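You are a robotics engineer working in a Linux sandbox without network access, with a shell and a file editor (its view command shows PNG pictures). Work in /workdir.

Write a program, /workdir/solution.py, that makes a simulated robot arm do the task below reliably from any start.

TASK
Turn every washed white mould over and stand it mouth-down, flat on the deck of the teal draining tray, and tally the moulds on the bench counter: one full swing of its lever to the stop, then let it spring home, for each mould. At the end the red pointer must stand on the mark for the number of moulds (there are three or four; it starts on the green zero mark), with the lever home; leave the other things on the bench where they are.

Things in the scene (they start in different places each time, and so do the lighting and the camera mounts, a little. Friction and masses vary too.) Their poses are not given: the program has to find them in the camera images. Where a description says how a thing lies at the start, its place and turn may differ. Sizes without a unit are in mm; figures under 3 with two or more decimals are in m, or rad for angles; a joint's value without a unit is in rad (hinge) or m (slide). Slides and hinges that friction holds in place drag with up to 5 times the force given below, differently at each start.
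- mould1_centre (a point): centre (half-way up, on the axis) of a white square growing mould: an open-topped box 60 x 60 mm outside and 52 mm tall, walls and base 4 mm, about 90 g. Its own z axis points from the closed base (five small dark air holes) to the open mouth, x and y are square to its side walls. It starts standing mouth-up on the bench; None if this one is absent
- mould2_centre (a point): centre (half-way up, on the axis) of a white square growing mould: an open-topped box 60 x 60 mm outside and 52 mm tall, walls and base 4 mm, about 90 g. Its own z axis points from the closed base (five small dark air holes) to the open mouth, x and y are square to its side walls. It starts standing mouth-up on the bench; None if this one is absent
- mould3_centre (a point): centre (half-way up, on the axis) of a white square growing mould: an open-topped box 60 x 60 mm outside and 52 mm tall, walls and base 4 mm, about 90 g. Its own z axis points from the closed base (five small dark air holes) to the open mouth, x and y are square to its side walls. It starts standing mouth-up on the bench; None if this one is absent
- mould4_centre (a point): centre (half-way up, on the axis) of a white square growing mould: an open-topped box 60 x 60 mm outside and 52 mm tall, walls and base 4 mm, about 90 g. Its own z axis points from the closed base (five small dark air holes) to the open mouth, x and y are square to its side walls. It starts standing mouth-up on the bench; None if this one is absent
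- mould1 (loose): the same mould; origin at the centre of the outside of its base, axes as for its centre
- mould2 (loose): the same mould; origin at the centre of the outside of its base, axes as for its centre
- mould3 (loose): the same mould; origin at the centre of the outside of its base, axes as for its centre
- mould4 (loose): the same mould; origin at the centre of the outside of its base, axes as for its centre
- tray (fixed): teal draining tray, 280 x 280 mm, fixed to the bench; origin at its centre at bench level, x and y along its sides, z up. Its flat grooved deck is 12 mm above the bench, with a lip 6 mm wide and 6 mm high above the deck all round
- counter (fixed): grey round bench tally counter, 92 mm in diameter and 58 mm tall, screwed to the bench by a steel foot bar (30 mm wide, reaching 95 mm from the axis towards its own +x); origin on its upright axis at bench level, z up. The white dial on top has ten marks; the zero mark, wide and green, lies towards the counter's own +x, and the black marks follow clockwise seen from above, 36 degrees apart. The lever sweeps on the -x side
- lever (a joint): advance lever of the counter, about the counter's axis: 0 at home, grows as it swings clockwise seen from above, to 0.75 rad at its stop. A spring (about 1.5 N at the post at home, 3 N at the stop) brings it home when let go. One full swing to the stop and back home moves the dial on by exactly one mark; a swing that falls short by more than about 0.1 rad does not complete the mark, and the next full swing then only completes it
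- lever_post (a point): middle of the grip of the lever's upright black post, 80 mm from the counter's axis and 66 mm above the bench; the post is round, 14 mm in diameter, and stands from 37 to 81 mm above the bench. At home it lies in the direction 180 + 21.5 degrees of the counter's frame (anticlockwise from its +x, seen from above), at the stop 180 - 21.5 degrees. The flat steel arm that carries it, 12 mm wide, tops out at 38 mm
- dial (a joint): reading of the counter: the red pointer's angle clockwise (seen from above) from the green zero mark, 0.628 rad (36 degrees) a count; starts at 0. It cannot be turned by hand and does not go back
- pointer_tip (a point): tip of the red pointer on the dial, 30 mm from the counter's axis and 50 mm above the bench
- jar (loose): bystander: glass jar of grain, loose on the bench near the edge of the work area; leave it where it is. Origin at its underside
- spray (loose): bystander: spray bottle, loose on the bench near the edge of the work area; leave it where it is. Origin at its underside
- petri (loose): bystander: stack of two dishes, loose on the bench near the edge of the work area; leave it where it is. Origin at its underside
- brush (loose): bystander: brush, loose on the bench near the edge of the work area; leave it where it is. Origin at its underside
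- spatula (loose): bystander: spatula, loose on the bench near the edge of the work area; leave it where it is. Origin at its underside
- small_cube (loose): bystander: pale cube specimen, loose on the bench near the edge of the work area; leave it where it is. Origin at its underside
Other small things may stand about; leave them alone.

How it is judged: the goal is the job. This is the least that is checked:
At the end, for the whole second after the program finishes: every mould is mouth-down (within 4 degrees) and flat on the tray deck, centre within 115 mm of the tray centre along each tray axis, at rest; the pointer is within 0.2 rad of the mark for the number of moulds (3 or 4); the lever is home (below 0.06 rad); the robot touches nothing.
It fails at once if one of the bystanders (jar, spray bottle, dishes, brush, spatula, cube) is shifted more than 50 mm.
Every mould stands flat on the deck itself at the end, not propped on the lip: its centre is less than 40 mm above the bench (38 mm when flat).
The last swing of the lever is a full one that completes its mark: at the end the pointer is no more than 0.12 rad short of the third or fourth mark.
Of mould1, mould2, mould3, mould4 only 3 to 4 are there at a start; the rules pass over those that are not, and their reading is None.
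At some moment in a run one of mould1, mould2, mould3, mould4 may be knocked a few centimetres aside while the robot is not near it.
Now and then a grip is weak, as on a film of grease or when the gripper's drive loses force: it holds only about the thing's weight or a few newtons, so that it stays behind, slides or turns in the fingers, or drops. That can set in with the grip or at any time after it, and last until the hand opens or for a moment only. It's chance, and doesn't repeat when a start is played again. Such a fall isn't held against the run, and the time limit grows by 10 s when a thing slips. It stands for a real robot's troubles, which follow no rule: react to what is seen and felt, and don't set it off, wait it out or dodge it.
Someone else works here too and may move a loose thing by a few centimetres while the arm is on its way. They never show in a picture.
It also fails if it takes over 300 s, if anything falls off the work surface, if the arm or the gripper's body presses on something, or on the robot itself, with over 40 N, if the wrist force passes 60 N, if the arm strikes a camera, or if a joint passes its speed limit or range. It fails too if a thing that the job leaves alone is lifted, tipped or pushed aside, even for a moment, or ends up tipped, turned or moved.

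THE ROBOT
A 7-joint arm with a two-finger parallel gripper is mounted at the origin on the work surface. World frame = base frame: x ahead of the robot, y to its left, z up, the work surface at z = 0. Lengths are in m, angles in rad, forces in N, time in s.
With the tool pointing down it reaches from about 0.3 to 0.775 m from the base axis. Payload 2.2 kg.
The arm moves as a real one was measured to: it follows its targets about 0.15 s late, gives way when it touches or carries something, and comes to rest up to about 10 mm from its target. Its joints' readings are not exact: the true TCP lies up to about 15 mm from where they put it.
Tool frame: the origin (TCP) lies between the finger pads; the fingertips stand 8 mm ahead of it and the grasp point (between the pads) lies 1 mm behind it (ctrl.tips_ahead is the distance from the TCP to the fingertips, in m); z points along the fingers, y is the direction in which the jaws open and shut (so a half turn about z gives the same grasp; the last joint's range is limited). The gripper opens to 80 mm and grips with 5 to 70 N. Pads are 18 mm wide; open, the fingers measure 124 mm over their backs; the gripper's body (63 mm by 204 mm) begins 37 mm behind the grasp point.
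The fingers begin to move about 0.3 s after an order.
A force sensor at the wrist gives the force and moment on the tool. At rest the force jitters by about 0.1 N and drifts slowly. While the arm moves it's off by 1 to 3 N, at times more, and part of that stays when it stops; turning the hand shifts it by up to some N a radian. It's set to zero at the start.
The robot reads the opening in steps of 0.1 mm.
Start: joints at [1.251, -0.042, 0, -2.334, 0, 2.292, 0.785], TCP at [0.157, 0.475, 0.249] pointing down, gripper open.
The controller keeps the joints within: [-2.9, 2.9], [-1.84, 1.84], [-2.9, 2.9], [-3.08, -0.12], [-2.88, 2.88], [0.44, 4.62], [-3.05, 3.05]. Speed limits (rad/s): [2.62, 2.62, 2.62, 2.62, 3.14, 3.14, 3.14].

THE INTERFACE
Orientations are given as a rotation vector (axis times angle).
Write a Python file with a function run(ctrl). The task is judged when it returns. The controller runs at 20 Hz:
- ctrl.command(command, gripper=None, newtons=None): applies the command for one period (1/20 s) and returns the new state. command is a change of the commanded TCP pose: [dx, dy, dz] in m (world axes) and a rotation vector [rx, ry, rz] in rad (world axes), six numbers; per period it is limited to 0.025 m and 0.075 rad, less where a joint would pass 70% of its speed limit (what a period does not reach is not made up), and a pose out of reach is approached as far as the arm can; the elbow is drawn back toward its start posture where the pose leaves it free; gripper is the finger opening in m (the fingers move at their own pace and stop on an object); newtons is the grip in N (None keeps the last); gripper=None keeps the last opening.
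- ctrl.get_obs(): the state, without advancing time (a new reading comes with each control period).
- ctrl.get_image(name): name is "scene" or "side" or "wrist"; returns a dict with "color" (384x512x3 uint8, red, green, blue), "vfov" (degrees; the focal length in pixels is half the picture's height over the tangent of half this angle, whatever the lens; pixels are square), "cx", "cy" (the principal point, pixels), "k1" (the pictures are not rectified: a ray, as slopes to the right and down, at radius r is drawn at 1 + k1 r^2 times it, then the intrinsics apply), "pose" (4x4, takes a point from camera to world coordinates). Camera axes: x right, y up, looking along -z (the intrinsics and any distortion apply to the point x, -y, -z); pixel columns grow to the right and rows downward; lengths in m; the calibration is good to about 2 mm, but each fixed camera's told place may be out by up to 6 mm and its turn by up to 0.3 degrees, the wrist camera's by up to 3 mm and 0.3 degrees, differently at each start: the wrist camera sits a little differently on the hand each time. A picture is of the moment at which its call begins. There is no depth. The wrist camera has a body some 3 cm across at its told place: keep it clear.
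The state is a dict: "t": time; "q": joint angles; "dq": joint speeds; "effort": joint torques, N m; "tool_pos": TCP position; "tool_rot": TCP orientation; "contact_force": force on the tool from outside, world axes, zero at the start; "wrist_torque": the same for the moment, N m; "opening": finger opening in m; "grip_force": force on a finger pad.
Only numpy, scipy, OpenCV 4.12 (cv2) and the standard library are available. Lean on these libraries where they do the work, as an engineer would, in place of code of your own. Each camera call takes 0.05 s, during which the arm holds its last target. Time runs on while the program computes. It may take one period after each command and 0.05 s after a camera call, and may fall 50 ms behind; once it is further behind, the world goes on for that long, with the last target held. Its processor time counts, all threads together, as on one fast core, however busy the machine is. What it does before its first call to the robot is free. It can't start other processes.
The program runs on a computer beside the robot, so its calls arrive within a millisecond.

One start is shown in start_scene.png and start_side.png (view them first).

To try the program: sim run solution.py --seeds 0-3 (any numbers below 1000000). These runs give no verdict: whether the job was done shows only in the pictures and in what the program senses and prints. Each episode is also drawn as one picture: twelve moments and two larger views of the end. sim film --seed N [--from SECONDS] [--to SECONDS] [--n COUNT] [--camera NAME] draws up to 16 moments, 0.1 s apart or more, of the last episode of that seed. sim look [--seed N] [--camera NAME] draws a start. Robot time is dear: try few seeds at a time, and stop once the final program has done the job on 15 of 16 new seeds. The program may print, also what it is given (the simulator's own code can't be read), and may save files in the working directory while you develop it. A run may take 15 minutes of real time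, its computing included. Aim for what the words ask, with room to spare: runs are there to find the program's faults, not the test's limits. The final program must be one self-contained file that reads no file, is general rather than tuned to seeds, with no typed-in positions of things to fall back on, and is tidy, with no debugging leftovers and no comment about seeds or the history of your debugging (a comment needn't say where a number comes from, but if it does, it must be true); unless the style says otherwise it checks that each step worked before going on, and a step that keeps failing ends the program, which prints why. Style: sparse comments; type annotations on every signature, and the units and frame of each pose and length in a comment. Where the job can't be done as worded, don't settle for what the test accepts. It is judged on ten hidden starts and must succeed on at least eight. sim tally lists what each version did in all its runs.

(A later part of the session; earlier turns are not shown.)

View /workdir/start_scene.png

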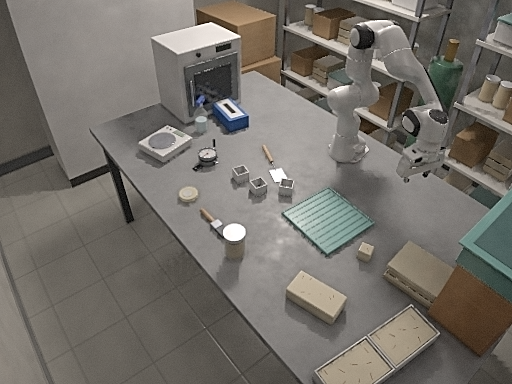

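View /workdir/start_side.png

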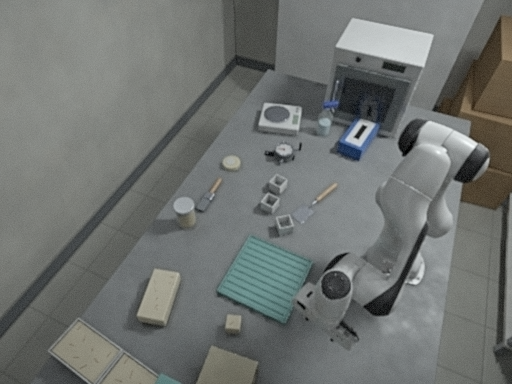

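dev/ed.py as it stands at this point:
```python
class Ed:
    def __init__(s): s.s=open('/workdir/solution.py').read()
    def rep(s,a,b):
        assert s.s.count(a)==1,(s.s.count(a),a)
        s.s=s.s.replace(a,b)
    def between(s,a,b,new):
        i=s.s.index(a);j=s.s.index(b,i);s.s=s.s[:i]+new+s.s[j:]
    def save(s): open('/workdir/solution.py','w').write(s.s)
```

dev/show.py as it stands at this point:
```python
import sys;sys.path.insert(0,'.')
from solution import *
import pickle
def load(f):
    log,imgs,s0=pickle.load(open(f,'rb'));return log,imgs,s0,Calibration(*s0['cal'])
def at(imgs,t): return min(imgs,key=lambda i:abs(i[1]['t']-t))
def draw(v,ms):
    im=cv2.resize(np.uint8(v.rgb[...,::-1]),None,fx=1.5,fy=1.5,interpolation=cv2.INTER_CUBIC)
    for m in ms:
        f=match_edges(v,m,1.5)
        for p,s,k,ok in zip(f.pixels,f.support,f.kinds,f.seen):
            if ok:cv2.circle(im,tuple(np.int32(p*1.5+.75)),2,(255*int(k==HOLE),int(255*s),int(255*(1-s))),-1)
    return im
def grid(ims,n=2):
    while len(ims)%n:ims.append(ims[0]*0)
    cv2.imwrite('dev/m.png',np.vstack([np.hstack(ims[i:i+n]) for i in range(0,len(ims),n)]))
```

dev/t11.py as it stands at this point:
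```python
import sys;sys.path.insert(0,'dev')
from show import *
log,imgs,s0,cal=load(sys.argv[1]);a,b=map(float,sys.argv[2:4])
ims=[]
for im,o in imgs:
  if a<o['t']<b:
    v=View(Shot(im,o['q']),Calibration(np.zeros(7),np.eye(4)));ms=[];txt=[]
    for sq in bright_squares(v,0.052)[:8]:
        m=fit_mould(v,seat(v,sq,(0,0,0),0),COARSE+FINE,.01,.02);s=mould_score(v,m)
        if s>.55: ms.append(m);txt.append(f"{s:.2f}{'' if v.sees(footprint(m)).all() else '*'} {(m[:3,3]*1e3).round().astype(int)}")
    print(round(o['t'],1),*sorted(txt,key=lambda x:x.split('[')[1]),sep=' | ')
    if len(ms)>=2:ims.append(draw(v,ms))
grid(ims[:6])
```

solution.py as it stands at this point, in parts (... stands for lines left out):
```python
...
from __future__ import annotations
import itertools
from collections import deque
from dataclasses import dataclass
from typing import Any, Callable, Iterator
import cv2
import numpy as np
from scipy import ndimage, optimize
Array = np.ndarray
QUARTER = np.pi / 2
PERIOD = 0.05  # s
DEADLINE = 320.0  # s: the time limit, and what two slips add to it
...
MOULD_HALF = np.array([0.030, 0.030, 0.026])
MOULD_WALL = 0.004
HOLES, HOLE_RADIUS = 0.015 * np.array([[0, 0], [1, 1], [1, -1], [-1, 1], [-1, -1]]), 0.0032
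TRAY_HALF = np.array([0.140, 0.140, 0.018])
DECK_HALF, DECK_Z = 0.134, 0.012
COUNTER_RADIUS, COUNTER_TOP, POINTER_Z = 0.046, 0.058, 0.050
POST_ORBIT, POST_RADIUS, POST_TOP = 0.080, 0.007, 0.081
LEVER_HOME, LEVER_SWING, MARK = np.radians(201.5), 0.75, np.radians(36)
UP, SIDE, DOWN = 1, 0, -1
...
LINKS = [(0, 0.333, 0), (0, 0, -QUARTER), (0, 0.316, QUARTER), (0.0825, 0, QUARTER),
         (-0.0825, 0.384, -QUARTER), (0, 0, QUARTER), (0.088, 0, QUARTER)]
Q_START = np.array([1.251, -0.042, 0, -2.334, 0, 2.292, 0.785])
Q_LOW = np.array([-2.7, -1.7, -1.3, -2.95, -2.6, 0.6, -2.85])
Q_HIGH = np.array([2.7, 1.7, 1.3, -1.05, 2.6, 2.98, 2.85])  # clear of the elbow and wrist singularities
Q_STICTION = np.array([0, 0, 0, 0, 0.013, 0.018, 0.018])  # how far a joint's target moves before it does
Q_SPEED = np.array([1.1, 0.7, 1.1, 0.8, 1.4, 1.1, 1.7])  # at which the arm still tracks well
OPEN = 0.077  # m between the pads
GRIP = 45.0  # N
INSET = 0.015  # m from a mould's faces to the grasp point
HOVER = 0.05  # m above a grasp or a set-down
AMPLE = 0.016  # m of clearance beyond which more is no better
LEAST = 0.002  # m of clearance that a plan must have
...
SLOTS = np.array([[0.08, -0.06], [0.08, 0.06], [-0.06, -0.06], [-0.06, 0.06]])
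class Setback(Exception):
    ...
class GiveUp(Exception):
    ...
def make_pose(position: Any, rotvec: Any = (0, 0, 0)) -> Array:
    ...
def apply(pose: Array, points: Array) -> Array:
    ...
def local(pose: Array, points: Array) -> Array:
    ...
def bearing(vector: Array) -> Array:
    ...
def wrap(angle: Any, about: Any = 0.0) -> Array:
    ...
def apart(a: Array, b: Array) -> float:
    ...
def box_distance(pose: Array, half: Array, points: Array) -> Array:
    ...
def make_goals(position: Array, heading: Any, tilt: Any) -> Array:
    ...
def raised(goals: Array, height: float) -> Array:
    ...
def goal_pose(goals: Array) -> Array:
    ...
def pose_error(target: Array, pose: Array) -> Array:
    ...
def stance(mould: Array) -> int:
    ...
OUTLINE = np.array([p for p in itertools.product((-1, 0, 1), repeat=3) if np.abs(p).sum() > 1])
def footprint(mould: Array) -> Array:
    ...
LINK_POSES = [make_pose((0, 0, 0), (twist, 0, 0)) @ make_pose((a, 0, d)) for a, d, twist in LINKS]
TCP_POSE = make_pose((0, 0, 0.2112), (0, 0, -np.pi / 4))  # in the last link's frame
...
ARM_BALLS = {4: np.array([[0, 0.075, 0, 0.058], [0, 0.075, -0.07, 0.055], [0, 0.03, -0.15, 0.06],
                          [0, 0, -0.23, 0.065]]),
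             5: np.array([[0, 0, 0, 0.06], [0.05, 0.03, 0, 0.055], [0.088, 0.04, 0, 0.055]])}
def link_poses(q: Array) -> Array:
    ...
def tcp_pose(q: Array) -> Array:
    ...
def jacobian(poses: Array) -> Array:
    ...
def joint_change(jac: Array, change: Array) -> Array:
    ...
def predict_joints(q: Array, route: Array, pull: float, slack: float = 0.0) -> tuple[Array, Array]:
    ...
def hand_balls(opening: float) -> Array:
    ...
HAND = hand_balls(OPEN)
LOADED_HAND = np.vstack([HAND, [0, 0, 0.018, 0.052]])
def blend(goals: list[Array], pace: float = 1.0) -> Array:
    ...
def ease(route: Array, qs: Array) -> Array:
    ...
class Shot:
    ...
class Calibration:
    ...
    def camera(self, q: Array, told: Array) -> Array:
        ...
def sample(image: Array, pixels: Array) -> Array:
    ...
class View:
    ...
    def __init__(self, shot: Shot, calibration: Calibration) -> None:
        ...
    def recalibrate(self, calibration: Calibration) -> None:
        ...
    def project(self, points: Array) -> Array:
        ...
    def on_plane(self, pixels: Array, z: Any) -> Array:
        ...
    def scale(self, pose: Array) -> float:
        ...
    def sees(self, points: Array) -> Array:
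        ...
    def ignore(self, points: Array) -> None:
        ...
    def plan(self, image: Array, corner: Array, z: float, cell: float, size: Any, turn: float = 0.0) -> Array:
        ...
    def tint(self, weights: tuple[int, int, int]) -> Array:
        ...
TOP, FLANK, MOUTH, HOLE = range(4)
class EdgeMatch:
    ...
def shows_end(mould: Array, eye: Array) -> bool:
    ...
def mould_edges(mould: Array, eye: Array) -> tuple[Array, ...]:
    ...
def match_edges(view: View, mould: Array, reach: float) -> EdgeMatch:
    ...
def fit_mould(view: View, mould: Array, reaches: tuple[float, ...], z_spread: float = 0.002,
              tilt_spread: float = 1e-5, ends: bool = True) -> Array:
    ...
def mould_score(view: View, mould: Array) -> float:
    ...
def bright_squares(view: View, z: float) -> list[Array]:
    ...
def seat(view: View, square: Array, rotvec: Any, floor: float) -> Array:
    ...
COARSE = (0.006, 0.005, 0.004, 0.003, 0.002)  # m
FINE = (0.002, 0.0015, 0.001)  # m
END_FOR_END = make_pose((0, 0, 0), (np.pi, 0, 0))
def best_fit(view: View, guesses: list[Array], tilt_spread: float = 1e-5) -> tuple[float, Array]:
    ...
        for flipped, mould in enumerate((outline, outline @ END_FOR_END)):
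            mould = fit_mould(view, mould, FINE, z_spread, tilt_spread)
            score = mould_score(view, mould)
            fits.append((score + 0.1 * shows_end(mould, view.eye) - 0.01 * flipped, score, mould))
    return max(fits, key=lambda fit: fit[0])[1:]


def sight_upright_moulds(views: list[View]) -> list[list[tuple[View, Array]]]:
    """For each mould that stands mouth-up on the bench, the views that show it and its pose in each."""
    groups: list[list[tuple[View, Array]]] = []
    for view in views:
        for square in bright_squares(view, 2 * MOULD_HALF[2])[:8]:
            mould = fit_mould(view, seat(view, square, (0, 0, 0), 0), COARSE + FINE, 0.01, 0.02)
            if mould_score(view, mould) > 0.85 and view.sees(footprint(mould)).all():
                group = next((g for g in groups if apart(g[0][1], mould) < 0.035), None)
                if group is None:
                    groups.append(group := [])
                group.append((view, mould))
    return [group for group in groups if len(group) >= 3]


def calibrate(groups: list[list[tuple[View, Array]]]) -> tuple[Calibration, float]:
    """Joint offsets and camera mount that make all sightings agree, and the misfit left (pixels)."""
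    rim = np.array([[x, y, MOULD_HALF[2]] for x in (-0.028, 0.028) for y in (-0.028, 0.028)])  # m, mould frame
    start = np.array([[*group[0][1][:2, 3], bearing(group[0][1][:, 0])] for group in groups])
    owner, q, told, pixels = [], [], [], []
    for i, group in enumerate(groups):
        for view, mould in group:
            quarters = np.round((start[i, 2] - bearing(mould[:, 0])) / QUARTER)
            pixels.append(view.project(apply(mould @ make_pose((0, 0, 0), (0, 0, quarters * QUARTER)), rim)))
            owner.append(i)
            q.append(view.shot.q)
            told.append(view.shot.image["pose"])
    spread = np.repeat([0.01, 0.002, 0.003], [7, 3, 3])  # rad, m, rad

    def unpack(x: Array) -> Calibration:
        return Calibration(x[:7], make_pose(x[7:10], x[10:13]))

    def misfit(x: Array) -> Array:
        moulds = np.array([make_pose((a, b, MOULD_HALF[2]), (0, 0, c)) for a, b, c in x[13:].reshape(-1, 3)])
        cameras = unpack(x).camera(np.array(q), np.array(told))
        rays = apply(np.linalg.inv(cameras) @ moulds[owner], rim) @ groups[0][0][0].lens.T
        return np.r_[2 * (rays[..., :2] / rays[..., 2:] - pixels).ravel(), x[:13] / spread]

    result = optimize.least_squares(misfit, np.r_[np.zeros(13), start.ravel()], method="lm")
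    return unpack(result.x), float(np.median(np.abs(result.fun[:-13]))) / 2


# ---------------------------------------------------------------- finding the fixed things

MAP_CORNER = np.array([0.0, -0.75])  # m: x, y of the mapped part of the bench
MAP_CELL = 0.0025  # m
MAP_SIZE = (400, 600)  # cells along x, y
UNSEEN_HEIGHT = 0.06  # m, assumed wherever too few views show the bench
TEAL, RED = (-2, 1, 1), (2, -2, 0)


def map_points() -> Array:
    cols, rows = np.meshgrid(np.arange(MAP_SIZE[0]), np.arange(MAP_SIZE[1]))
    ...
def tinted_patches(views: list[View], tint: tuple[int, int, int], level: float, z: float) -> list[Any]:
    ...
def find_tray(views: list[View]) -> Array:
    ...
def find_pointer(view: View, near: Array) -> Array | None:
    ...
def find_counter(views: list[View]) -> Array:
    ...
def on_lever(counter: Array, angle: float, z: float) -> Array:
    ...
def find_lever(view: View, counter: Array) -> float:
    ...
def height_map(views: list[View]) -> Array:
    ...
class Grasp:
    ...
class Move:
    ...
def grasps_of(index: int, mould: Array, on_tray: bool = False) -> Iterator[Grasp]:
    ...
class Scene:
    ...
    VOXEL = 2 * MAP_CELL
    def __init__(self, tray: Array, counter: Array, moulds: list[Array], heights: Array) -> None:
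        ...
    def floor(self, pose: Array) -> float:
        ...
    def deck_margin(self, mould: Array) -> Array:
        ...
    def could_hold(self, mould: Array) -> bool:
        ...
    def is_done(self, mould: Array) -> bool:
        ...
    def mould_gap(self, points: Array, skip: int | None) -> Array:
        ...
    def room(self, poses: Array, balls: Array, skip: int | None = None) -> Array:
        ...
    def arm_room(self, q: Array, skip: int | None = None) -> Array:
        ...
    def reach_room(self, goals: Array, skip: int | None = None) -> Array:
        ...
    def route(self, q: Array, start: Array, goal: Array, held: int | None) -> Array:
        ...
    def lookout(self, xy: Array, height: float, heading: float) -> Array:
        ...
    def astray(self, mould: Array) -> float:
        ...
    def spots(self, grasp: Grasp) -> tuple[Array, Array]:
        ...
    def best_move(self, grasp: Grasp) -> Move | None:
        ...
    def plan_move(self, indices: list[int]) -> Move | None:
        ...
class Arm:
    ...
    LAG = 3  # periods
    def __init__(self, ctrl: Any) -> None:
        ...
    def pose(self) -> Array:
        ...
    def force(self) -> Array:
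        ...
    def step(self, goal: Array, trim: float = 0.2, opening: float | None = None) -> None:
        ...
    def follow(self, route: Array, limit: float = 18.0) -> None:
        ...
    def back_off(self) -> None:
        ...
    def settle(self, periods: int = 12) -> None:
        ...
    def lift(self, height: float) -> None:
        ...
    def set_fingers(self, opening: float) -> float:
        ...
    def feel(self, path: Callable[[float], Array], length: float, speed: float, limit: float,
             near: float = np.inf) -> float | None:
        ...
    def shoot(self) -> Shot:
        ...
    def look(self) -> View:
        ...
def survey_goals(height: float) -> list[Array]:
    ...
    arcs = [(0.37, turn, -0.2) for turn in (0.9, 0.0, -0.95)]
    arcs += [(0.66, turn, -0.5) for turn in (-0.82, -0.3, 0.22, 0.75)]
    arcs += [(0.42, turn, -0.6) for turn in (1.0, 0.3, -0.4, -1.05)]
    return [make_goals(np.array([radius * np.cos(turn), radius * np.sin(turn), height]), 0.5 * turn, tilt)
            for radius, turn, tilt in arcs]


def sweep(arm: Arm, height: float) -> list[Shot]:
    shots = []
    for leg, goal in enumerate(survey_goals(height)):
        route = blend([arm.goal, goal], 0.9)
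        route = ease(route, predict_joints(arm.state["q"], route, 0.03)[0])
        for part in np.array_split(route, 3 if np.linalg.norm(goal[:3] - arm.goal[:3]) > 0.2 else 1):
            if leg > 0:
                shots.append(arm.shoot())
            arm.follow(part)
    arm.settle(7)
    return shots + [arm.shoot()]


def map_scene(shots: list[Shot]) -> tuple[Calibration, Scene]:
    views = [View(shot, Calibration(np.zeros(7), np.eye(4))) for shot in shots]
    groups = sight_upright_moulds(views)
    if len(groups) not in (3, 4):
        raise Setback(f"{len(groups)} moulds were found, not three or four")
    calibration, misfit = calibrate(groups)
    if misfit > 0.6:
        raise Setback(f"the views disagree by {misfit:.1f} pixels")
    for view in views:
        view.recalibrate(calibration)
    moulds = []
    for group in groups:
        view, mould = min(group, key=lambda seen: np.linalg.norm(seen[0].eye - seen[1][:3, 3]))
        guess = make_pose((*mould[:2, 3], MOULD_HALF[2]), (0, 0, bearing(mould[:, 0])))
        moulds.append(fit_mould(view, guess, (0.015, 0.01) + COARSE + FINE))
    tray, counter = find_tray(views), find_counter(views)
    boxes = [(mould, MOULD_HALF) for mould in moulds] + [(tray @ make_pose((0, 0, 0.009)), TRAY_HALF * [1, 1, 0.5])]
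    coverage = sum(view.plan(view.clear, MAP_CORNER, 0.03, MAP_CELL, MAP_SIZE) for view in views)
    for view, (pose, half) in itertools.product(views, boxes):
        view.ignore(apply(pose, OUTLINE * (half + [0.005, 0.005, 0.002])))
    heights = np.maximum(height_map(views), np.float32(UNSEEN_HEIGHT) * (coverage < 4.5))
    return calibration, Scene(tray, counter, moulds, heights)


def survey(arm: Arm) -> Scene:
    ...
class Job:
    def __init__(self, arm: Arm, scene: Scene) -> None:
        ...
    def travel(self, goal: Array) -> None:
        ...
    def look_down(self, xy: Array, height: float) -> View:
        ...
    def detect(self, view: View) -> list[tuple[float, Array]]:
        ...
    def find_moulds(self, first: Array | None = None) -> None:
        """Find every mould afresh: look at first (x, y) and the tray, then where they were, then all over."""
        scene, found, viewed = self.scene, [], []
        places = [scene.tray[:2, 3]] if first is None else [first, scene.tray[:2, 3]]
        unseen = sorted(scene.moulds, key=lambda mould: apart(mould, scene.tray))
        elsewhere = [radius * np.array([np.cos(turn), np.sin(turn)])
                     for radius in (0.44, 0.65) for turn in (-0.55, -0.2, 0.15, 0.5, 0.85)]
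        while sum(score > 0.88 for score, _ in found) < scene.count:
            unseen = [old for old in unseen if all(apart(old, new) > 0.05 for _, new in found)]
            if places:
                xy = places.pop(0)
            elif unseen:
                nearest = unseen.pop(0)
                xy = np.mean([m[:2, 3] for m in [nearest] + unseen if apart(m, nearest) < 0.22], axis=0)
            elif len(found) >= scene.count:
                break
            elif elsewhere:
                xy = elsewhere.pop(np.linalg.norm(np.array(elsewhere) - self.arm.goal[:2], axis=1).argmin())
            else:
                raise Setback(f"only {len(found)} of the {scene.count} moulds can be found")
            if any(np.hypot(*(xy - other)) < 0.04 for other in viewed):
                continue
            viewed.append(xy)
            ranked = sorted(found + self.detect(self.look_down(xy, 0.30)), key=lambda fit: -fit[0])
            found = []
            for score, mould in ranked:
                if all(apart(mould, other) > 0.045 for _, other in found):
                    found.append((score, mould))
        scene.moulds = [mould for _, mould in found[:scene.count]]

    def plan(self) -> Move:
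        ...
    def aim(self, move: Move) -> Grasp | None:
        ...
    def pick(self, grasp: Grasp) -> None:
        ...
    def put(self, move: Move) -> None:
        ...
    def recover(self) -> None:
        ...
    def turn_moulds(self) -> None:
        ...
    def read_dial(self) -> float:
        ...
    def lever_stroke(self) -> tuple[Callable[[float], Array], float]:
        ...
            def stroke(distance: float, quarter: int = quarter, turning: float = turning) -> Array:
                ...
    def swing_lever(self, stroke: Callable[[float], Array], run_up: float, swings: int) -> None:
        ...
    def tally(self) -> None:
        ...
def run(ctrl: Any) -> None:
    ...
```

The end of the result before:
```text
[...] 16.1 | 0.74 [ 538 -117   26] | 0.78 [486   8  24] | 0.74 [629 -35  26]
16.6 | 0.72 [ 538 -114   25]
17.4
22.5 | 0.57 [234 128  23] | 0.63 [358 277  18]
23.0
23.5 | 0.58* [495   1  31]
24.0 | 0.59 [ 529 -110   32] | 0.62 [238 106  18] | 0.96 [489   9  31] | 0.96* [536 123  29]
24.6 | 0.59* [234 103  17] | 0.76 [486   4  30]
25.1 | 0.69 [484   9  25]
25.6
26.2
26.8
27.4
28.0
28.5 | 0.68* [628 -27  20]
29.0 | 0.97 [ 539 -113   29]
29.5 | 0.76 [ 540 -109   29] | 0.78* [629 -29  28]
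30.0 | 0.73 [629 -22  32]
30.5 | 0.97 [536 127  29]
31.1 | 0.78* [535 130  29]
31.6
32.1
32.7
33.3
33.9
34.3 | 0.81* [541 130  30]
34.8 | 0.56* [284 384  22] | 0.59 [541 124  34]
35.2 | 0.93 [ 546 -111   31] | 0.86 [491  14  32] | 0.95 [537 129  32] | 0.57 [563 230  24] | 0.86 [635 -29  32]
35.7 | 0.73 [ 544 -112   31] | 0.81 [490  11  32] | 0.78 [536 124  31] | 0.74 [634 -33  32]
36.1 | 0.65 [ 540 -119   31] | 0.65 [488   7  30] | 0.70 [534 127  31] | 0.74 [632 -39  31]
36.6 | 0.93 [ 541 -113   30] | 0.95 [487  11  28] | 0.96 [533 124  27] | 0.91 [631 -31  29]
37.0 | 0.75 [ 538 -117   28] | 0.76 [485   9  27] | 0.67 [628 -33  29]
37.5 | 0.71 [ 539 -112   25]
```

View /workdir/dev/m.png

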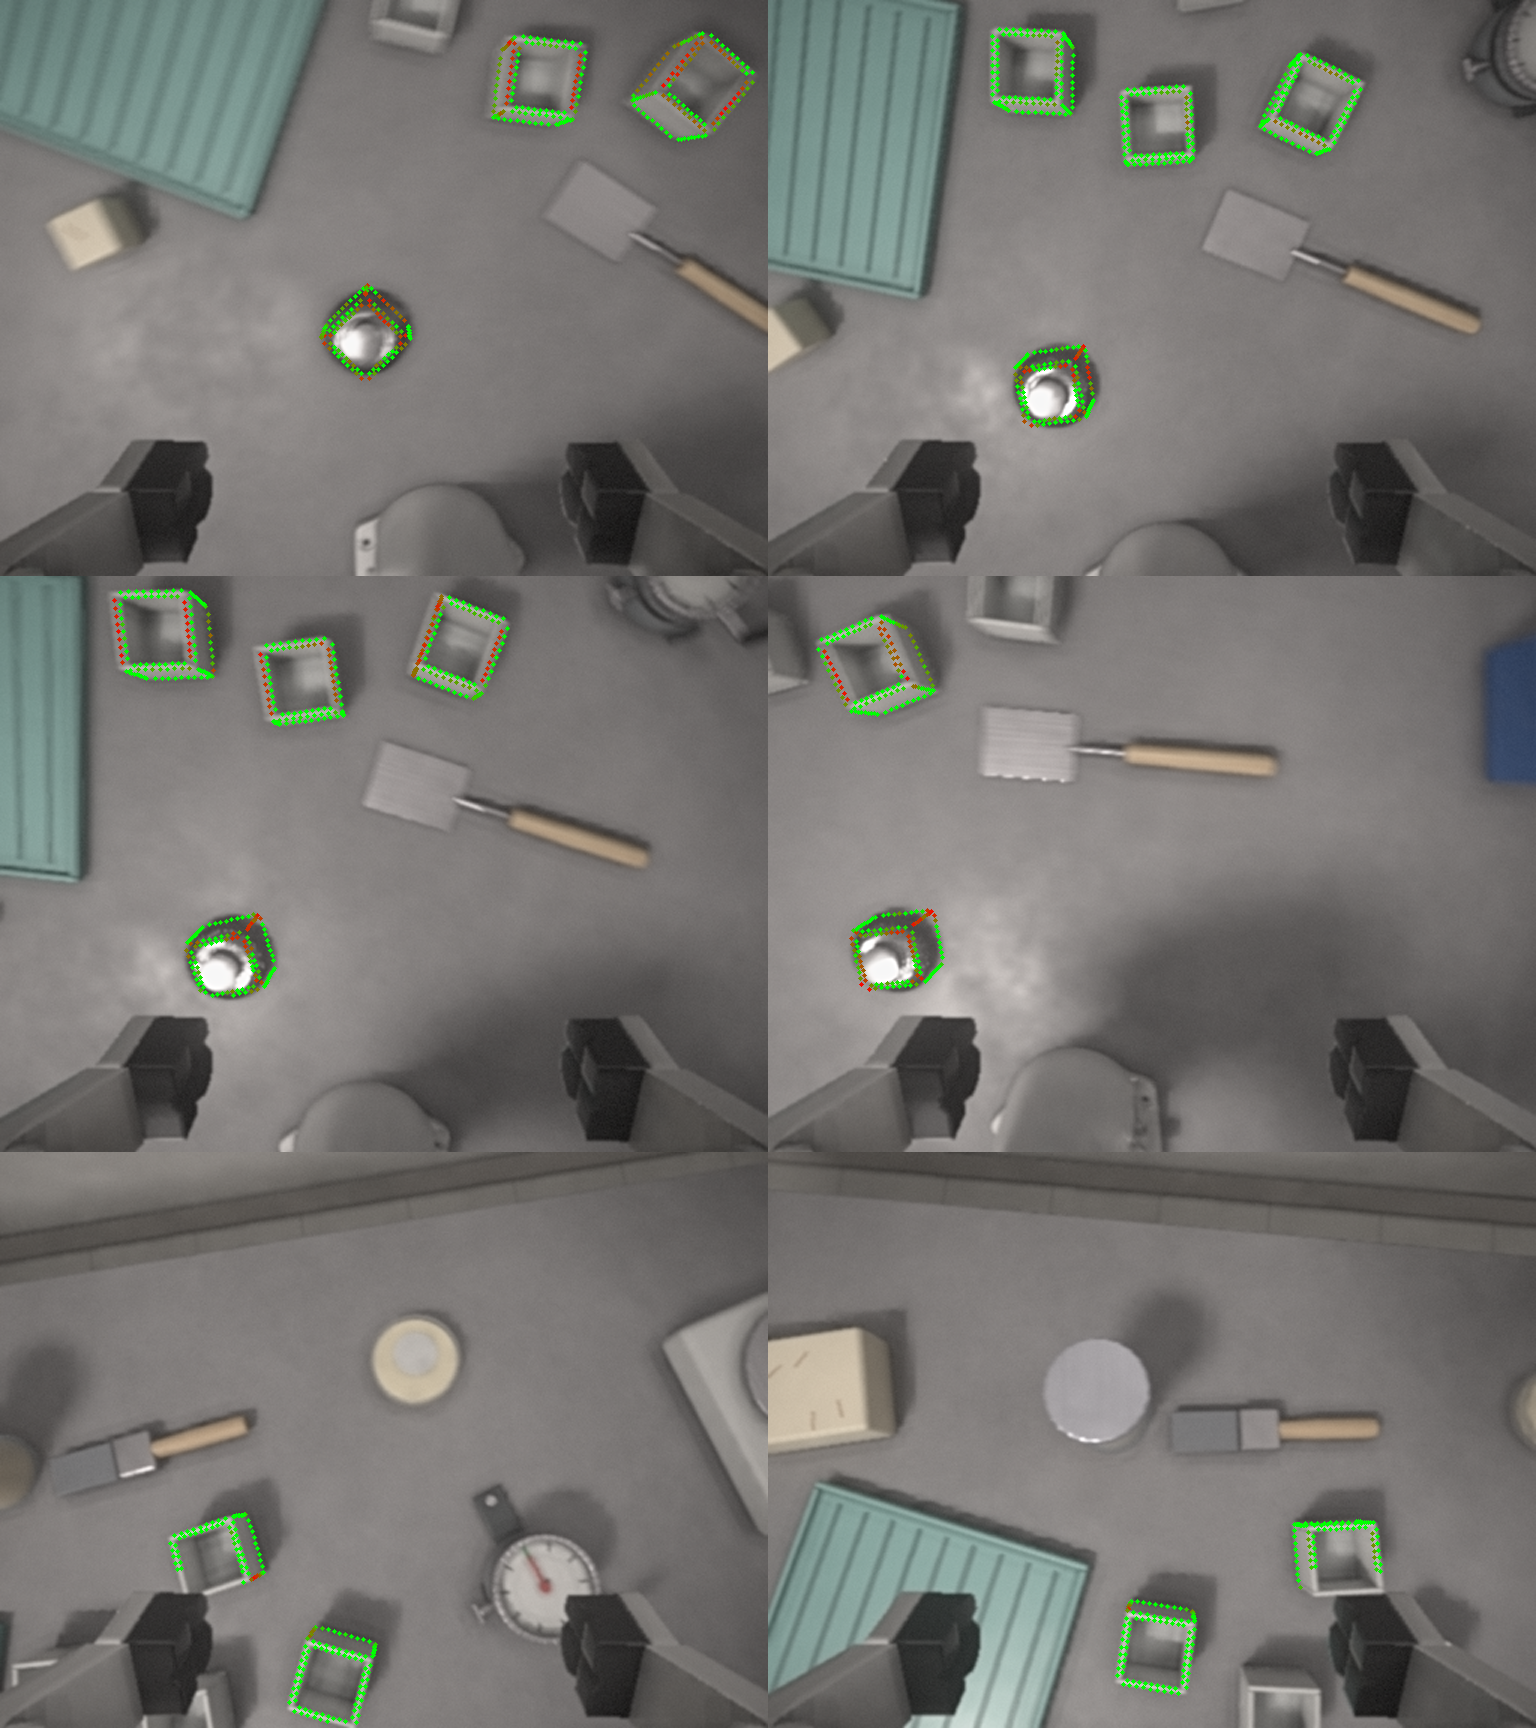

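```bash
cd /workdir; python - <<'E'
import sys;sys.path.insert(0,'dev')
from ed import Ed
e=Ed()
e.between("def sight_upright_moulds","    rim = np.array",'''Track = list[tuple[View, Array]]  # the views that show one mould, in order, and its pose in each


def track_upright_moulds(views: list[View]) -> list[Track]:
    """Follow each mould that stands mouth-up on the bench through the views, even if it is knocked."""
    tracks: list[Track] = []
    for view in views:
        fits = [fit_mould(view, seat(view, square, (0, 0, 0), 0), COARSE + FINE, 0.01, 0.02)
                for square in bright_squares(view, 2 * MOULD_HALF[2])[:8]]
        fits = [mould for mould in fits if mould_score(view, mould) > 0.8]
        for mould in sorted(fits, key=lambda m: min((apart(m, track[-1][1]) for track in tracks), default=0)):
            near = [track for track in tracks
                    if apart(track[-1][1], mould) < (0.04 if track[-1][0] is view else 0.085)]
            if not near:
                tracks.append([(view, mould)])
            elif (track := min(near, key=lambda t: apart(t[-1][1], mould)))[-1][0] is not view:
                track.append((view, mould))
    return [track for track in tracks if len(track) >= 3]


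def rests(track: Track) -> list[Track]:
    """The track, cut wherever its mould has jumped."""
    parts = [track[:1]]
    for (_, before), (view, mould) in zip(track, track[1:]):
        turn = wrap(4 * (bearing(mould[:, 0]) - bearing(before[:, 0]))) / 4
        if apart(before, mould) > 0.024 or abs(turn) > 0.07:
            parts.append([])
        parts[-1].append((view, mould))
    return parts


def calibrate(groups: list[Track]) -> tuple[Calibration, float]:
    """Joint offsets and camera mount that make each group's sightings agree, and the misfit left (pixels)."""
''')
e.between("    def misfit(x: Array)","# ---------------------------------------------------------------- finding the fixed",'''    def misfit(x: Array) -> Array:
        moulds = np.array([make_pose((a, b, MOULD_HALF[2]), (0, 0, c)) for a, b, c in x[13:].reshape(-1, 3)])
        cameras = unpack(x).camera(np.array(q), np.array(told))
        rays = apply(np.linalg.inv(cameras) @ moulds[owner], rim) @ groups[0][0][0].lens.T
        return (rays[..., :2] / rays[..., 2:] - pixels).reshape(len(owner), -1)

    best, trust = np.r_[np.zeros(13), start.ravel()], np.ones((len(owner), 1))
    for _ in range(4):  # sightings that disagree with the rest lose their say
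        best = optimize.least_squares(lambda x: np.r_[(2 * trust * misfit(x)).ravel(), x[:13] / spread], best,
                                      method="lm", ftol=1e-4).x
        errors = np.sqrt((misfit(best) ** 2).mean(1, keepdims=True))
        trust = 1 / (1 + (errors / (3 * np.median(errors))) ** 4)
    return unpack(best), float(np.median(np.abs(misfit(best))))


''')
e.between("def sweep(","    tray, counter = find_tray(views)",'''def sweep(arm: Arm, height: float) -> list[Shot]:
    """Pictures along the survey's arcs, each taken at a halt because motion blurs them."""
    shots = []
    for goal in survey_goals(height):
        stops = 3 if shots and np.linalg.norm(goal[:3] - arm.goal[:3]) > 0.2 else 1
        for stop in np.linspace(arm.goal, goal, stops + 1)[1:]:
            route = blend([arm.goal, stop])
            arm.follow(ease(route, predict_joints(arm.state["q"], route, 0.03)[0]))
            arm.settle(arm.LAG)
            shots.append(arm.shoot())
    return shots


def resting_pose(track: Track) -> Array:
    """Pose of a mould that stands still and mouth-up on the bench, from its nearest calibrated view."""
    view, mould = min(track, key=lambda seen: np.linalg.norm(seen[0].eye - seen[1][:3, 3]))
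    guess = make_pose((*mould[:2, 3], MOULD_HALF[2]), (0, 0, bearing(mould[:, 0])))
    return fit_mould(view, guess, (0.015, 0.01) + COARSE + FINE)


def map_scene(shots: list[Shot]) -> tuple[Calibration, Scene]:
    views = [View(shot, Calibration(np.zeros(7), np.eye(4))) for shot in shots]
    tracks = track_upright_moulds(views)
    if len(tracks) not in (3, 4):
        raise Setback(f"{len(tracks)} moulds were found, not three or four")
    groups = [part for track in tracks for part in rests(track)]
    calibration, misfit = calibrate(groups)
    if misfit > 0.6:
        raise Setback(f"the views disagree by {misfit:.1f} pixels")
    for view in views:
        view.recalibrate(calibration)
    moulds = [resting_pose(rests(track)[-1]) for track in tracks]
''')
e.rep('''    boxes = [(mould, MOULD_HALF) for mould in moulds] + [(tray @ make_pose((0, 0, 0.009)), TRAY_HALF * [1, 1, 0.5])]
''','''    boxes = [(resting_pose(group), MOULD_HALF) for group in groups]
    boxes.append((tray @ make_pose((0, 0, 0.009)), TRAY_HALF * [1, 1, 0.5]))
''')
e.rep("apart(mould, other) > 0.045","apart(mould, other) > 0.049")
e.save()
E
cat > dev/t12.py <<'E'
import sys;sys.path.insert(0,'dev')
from show import *
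import time
np.set_printoptions(precision=1,suppress=True,linewidth=190)
T=float(sys.argv[1])
for f in sys.argv[2:]:
    log,imgs,s0=pickle.load(open(f,'rb'))
    views=[View(Shot(im,o['q']),Calibration(np.zeros(7),np.eye(4))) for im,o in imgs if o['t']<T][:31]
    t=time.time();tr=track_upright_moulds(views);t1=time.time();gs=[p for x in tr for p in rests(x)];cal,mis=calibrate(gs)
    print(f,len(views),[[len(p) for p in rests(x)] for x in tr],f'{mis:.2f} {t1-t:.1f}s {time.time()-t1:.1f}s',cal.joints*1e3,cal.mount[:3,3]*1e3,'scores',[(round(min(s),2),round(float(np.median(s)),2)) for s in [[mould_score(v,m) for v,m in x] for x in tr]])
E
export OMP_NUM_THREADS=1; python dev/t12.py 18 dev/r_22219276.pkl dev/r_22220137.pkl dev/r_22177834.pkl
cat > dev/cut2.py <<'E'

def _stop(s): raise GiveUp('enough')
Job.turn_moulds=_stop
E
cat solution.py dev/tail.py dev/cut2.py > dev/run.py; sim run dev/run.py --seeds 100,102,104,105
```

```text
dev/r_22219276.pkl 31 [[13], [11], [6, 5]] 0.12 4.5s 0.2s [ 0.   6.6  5.1 -4.5 19.1 -3.6 -0.9] [ 0.4 -0.6  3. ] scores [(0.95, 0.98), (0.94, 0.99), (0.94, 0.96)]
dev/r_22220137.pkl 31 [[4], [7], [3, 2], [4]] 0.31 4.1s 0.2s [ 0.   1.  -2.6 -6.8 13.9 -0.6 -3.2] [ 0.6 -1.8 -1.2] scores [(0.82, 0.9), (0.82, 0.94), (0.8, 0.91), (0.81, 0.92)]
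dev/r_22177834.pkl 31 [[10], [11], [9]] 0.27 3.9s 0.1s [ 0.   5.8  0.4 -3.3 18.9 -2.8 -3.1] [-0.6  1.1 -0.4] scores [(0.87, 0.92), (0.84, 0.92), (0.94, 0.97)]
seed 100: ran (33.46 s, 6.61 s of it while the program computed)
  peaks (forces smoothed over 0.04 s; joint_speed as a share of its limit): {'wrist_N': 2.75, 'joint_speed': 0.3}; upsets: ['mould4 knocked at 8.7 s']
  printed:
    cal [-0.     5.729  6.963 -3.718 19.892 -3.339 -6.226] [-0.502  2.132  0.318] tray [0.478 0.369] counter [ 0.559 -0.313] [array([0.484, 0.022, 0.026]), array([ 0.537, -0.102,  0.026]), array([0.529, 0.136, 0.026]), array([ 0.625, -0.02 ,  0.026])]
    stopped: enough
    /workdir/dev/r_22236988.pkl
seed 102: ran (34.38 s, 7.53 s of it while the program computed)
  peaks (forces smoothed over 0.04 s; joint_speed as a share of its limit): {'wrist_N': 2.75, 'joint_speed': 0.3}; upsets: ['mould2 knocked at 11.6 s']
  printed:
    cal [ 0.     7.685  3.939 -2.838 18.617 -5.477 -0.753] [-0.077 -0.076  3.239] tray [0.464 0.307] counter [ 0.521 -0.34 ] [array([ 0.517, -0.061,  0.026]), array([ 0.609, -0.143,  0.026]), array([ 0.735, -0.051,  0.026])]
    stopped: enough
    /workdir/dev/r_22235931.pkl
seed 104: ran (35.07 s, 8.22 s of it while the program computed)
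  peaks (forces smoothed over 0.04 s; joint_speed as a share of its limit): {'wrist_N': 2.75, 'joint_speed': 0.3}; upsets: ['mould1 knocked at 31.0 s']
  printed:
    cal [ 0.     7.109  3.58  -2.146 18.915 -6.106 -2.218] [0.324 2.83  0.421] tray [0.439 0.324] counter [ 0.609 -0.239] [array([0.433, 0.006, 0.026]), array([ 0.523, -0.152,  0.026]), array([ 0.401, -0.176,  0.026]), array([ 0.628, -0.055,  0.026])]
    stopped: enough
    /workdir/dev/r_22235837.pkl
seed 105: ran (33.18 s, 6.33 s of it while the program computed)
  peaks (forces smoothed over 0.04 s; joint_speed as a share of its limit): {'wrist_N': 2.75, 'joint_speed': 0.3}; upsets: ['mould2 knocked at 31.1 s']
  printed:
    cal [-0.     8.23   3.972 -1.359 20.127 -5.122  0.979] [-1.495  0.264  0.136] tray [0.469 0.389] counter [ 0.552 -0.388] [array([ 0.538, -0.105,  0.026]), array([ 0.415, -0.225,  0.026]), array([ 0.676, -0.122,  0.026])]
    stopped: enough
    /workdir/dev/r_22237072.pkl
seed 100 drawn, picture: /workdir/pics/film_34_100.png
seed 102 drawn, picture: /workdir/pics/film_34_102.png
seed 104 drawn, picture: /workdir/pics/film_34_104.png
seed 105 drawn, picture: /workdir/pics/film_34_105.png
4 run
```

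```bash
cd /workdir; export OMP_NUM_THREADS=1; P="dev/r_22236988.pkl dev/r_22235931.pkl dev/r_22235837.pkl dev/r_22237072.pkl"; python dev/t12.py 40 $P; python dev/t11.py dev/r_22236988.pkl 0 40; sed -i 's/o\["t"\]<18/o["t"]<27.5/; s/sight_upright_moulds/track_upright_moulds/; s/n\[0\]==.s./n[0]=="t"/' dev/t1.py; python dev/t1.py $P
```

View /workdir/dev/m.png

```text
dev/r_22236988.pkl 31 [[12], [3, 8], [13], [10]] 0.17 3.2s 0.1s [-0.   5.7  7.  -3.7 19.9 -3.3 -6.2] [-0.5  2.1  0.3] scores [(0.92, 0.98), (0.95, 0.96), (0.9, 0.98), (0.94, 0.99)]
dev/r_22235931.pkl 31 [[14], [11], [3, 9]] 0.13 3.4s 0.2s [ 0.   7.7  3.9 -2.8 18.6 -5.5 -0.8] [-0.1 -0.1  3.2] scores [(0.88, 0.97), (0.94, 0.99), (0.93, 0.96)]
dev/r_22235837.pkl 31 [[11], [14], [11], [11]] 0.12 3.2s 0.2s [ 0.   7.1  3.6 -2.1 18.9 -6.1 -2.2] [0.3 2.8 0.4] scores [(0.93, 0.97), (0.91, 0.97), (0.9, 0.97), (0.94, 0.96)]
dev/r_22237072.pkl 31 [[10], [10], [12]] 0.13 3.8s 0.1s [-0.   8.2  4.  -1.4 20.1 -5.1  1. ] [-1.5  0.3  0.1] scores [(0.95, 0.97), (0.95, 0.97), (0.95, 0.97)]
1.6 | 0.59 [237 129  25]
2.5 | 0.62 [239 121  24] | 0.56 [367 270  25] | 0.94 [494  12  31]
3.2 | 0.95 [ 512 -127   33] | 0.64 [236 114  15] | 0.95 [492  11  33]
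4.0 | 0.64 [ 499 -124   30] | 0.69* [237 108  18] | 0.97 [490  10  30] | 0.99 [536 123  30]
4.8 | 0.63* [ 495 -124   34] | 0.62 [238 100  22] | 0.99 [488   8  28] | 0.99 [534 122  27]
5.7 | 0.63* [ 494 -125   28] | 0.58* [231  93  23] | 0.99 [485   7  24]
6.5 | 0.96 [ 502 -129   23]
7.3 | 0.98 [ 502 -128   24]
8.2
9.0
9.8
10.6 | 1.00* [626 -35  26]
11.4 | 0.98 [ 539 -116   29] | 0.96* [628 -33  26]
12.2 | 0.98 [ 539 -116   29] | 0.99 [629 -32  30]
13.0 | 0.62* [502  11  26] | 0.93 [534 124  27] | 0.98 [631 -33  33]
13.8 | 0.98 [537 124  29] | 0.61* [588 278  26] | 0.67* [596 322  26]
14.6 | 0.97* [537 125  32]
15.4
16.2 | 0.57 [413 489  19]
17.1 | 0.91* [540 127  30]
17.9 | 0.90* [541 129  31]
18.8
19.5 | 0.56 [360 278  24] | 0.92* [494  15  30] | 0.96 [539 131  33]
20.2 | 0.55 [369 270  31] | 0.92 [492  15  31] | 0.97 [538 130  32] | 0.95 [637 -29  31]
21.0 | 0.96 [ 546 -110   31] | 0.97 [491  15  32] | 0.99 [537 129  32] | 0.62 [566 232  19] | 0.94 [634 -28  33]
21.8 | 0.96 [ 543 -111   32] | 0.99 [489  14  30] | 0.99 [535 128  30] | 0.96 [632 -29  33]
22.5 | 0.95 [ 542 -112   31] | 0.99 [488  12  28] | 1.00 [534 126  28] | 1.00 [632 -30  30]
23.2 | 0.96 [ 541 -113   28] | 0.98 [487  11  26] | 0.99 [534 125  25] | 0.99 [630 -31  27]
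24.0 | 0.96 [ 539 -113   28] | 0.99 [485  12  24] | 0.99 [629 -30  24]
24.8 | 0.95 [ 538 -113   24]
25.5
track_upright_moulds 3.01 [12, 11, 13, 10]; calibrate 0.12 0.16958018691872567; find_tray 0.17 ; find_counter 0.24 ; height_map 3.98 ; 
 dev/r_22236988.pkl 8.411622047424316 [-0.     5.729  6.963 -3.718 19.892 -3.339 -6.226] [-0.502  2.132  0.318] [0.478 0.369] [ 0.559 -0.313] 0.31206261520911016
0.23 m2 [0.53  0.151 0.037 1.53  0.524] room 13 -> [ 0.469  0.371  0.057  2.962 -1.047] merit 24 0
0.04 m2 [0.447 0.375 0.057 2.962 0.524] room 16 -> [ 0.425  0.44   0.049  2.962 -1.047] merit 31 -1
0.21 m0 [0.483 0.037 0.037 1.642 0.611] room 13 -> [ 0.505  0.344  0.057  2.962 -0.96 ] merit 22 0
0.03 m0 [0.483 0.348 0.057 2.962 0.524] room 16 -> [ 0.403  0.322  0.049  2.962 -1.047] merit 31 -1
0.13 m3 [ 0.623 -0.005  0.037  1.75   0.524] room 16 -> [ 0.521  0.352  0.057  1.915 -1.047] merit 22 0
0.14 m3 [0.513 0.372 0.057 1.915 0.524] room 16 -> [ 0.523  0.285  0.049  1.391 -1.047] merit 21 -1
0.14 m1 [ 0.531 -0.115  0.037 -1.977  0.733] room 16 -> [ 0.532  0.411  0.057  1.915 -0.838] merit 11 0
0.07 m1 [0.524 0.431 0.057 1.915 0.524] room 10 -> [ 0.504  0.438  0.049  2.438 -1.047] merit -0 -1
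[ 0.517 -0.383  0.066  2.408  0.   ] [ 0.478 -0.326  0.066  1.533  0.   ]
track_upright_moulds 4.01 [14, 11, 12]; calibrate 0.15 0.12929291746954164; find_tray 0.25 ; find_counter 0.39 ; height_map 5.31 ; 
 dev/r_22235931.pkl 11.311572313308716 [ 0.     7.685  3.939 -2.838 18.617 -5.477 -0.753] [-0.077 -0.076  3.239] [0.464 0.307] [ 0.521 -0.34 ] 0.1682464984338674
0.11 m0 [ 0.526 -0.072  0.037 -0.882  0.349] room 16 -> [ 0.463  0.296  0.057  1.488 -1.222] merit 23 0
0.05 m0 [0.465 0.318 0.057 1.488 0.524] room 16 -> [ 0.41   0.377  0.049  1.488 -1.047] merit 31 -1
0.08 m2 [ 0.73  -0.037  0.037  1.935  0.349] room 14 -> [ 0.461  0.276  0.057  1.488 -1.222] merit 21 0
0.04 m2 [0.463 0.298 0.057 1.488 0.524] room 16 -> [ 0.529  0.367  0.049  1.488 -1.047] merit 31 -1
0.06 m1 [ 0.624 -0.142  0.037  0.048  0.524] room 13 -> [ 0.461  0.276  0.057  1.488 -1.047] merit 19 0
0.12 m1 [0.463 0.298 0.057 1.488 0.524] room 16 -> [ 0.518  0.227  0.049  1.488 -1.047] merit 24 -1
[ 0.47  -0.403  0.066  2.264  0.   ] [ 0.439 -0.341  0.066  1.389  0.   ]
track_upright_moulds 4.73 [11, 14, 11, 11]; calibrate 0.19 0.11811914202924356; find_tray 0.27 ; find_counter 0.38 ; height_map 5.37 ; 
 dev/r_22235837.pkl 12.07866358757019 [ 0.     7.109  3.58  -2.146 18.915 -6.106 -2.218] [0.324 2.83  0.421] [0.439 0.324] [ 0.609 -0.239] 0.023580185571979047
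0.14 m3 [ 0.617 -0.045  0.037  2.375  0.349] room 15 -> [ 0.45   0.322  0.057  2.991 -1.222] merit 24 0
0.06 m3 [0.428 0.326 0.057 2.991 0.524] room 16 -> [ 0.366  0.275  0.049  2.991 -1.047] merit 31 -1
0.19 m0 [0.448 0.007 0.037 0.055 0.524] room 13 -> [ 0.47   0.319  0.057  2.991 -1.047] merit 22 0
0.05 m0 [0.448 0.323 0.057 2.991 0.524] room 16 -> [ 0.384  0.393  0.049  2.991 -1.047] merit 30 -1
0.08 m2 [ 0.398 -0.191  0.037 -1.817  0.524] room 16 -> [ 0.47   0.319  0.057  2.991 -1.047] merit 20 0
0.15 m2 [0.448 0.323 0.057 2.991 0.524] room 16 -> [ 0.504  0.253  0.049  2.991 -1.047] merit 23 -1
0.22 m1 [ 0.526 -0.137  0.037  1.39   0.838] room 9 -> [ 0.519  0.373  0.057  2.991 -0.733] merit 11 0
0.08 m1 [0.497 0.376 0.057 2.991 0.524] room 7 -> [ 0.463  0.394  0.049  2.467 -1.047] merit -4 -1
[ 0.549 -0.295  0.066  2.119  0.   ] [ 0.528 -0.229  0.066  1.244  0.   ]
track_upright_moulds 4.28 [10, 10, 12]; calibrate 0.08 0.13190727244646894; find_tray 0.20 ; find_counter 0.33 ; height_map 5.12 ; 
 dev/r_22237072.pkl 10.899402379989624 [-0.     8.23   3.972 -1.359 20.127 -5.122  0.979] [-1.495  0.264  0.136] [0.469 0.389] [ 0.552 -0.388] 0.07408272239145926
0.11 m0 [ 0.539 -0.12   0.037 -1.524  0.611] room 14 -> [ 0.469  0.378  0.057  1.571 -0.96 ] merit 18 0
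0.05 m0 [0.469 0.4   0.057 1.571 0.524] room 16 -> [ 0.529  0.454  0.049  1.571 -1.047] merit 31 -1
0.09 m2 [ 0.678 -0.107  0.037  1.464  0.524] room 9 -> [ 0.469  0.358  0.057  1.571 -1.047] merit 15 0
0.12 m2 [0.469 0.38  0.057 1.571 0.524] room 16 -> [ 0.409  0.434  0.049  1.571 -1.047] merit 29 -1
0.06 m1 [ 0.415 -0.21   0.037  1.565  0.524] room 8 -> [ 0.469  0.338  0.057  1.571 -1.047] merit 13 0
0.12 m1 [0.469 0.36  0.057 1.571 0.524] room 16 -> [ 0.529  0.314  0.049  1.571 -1.047] merit 24 -1
[ 0.495 -0.447  0.066  2.17   0.   ] [ 0.47  -0.382  0.066  1.295  0.   ]
True 257 [-0.472 -0.988 -0.793 -2.779 -0.431  1.861  0.099] [ 1.25   0.091  0.271 -1.893  0.401  2.537  1.435] [0.753 1.852 0.535 1.551 1.092 0.769 0.612]
```

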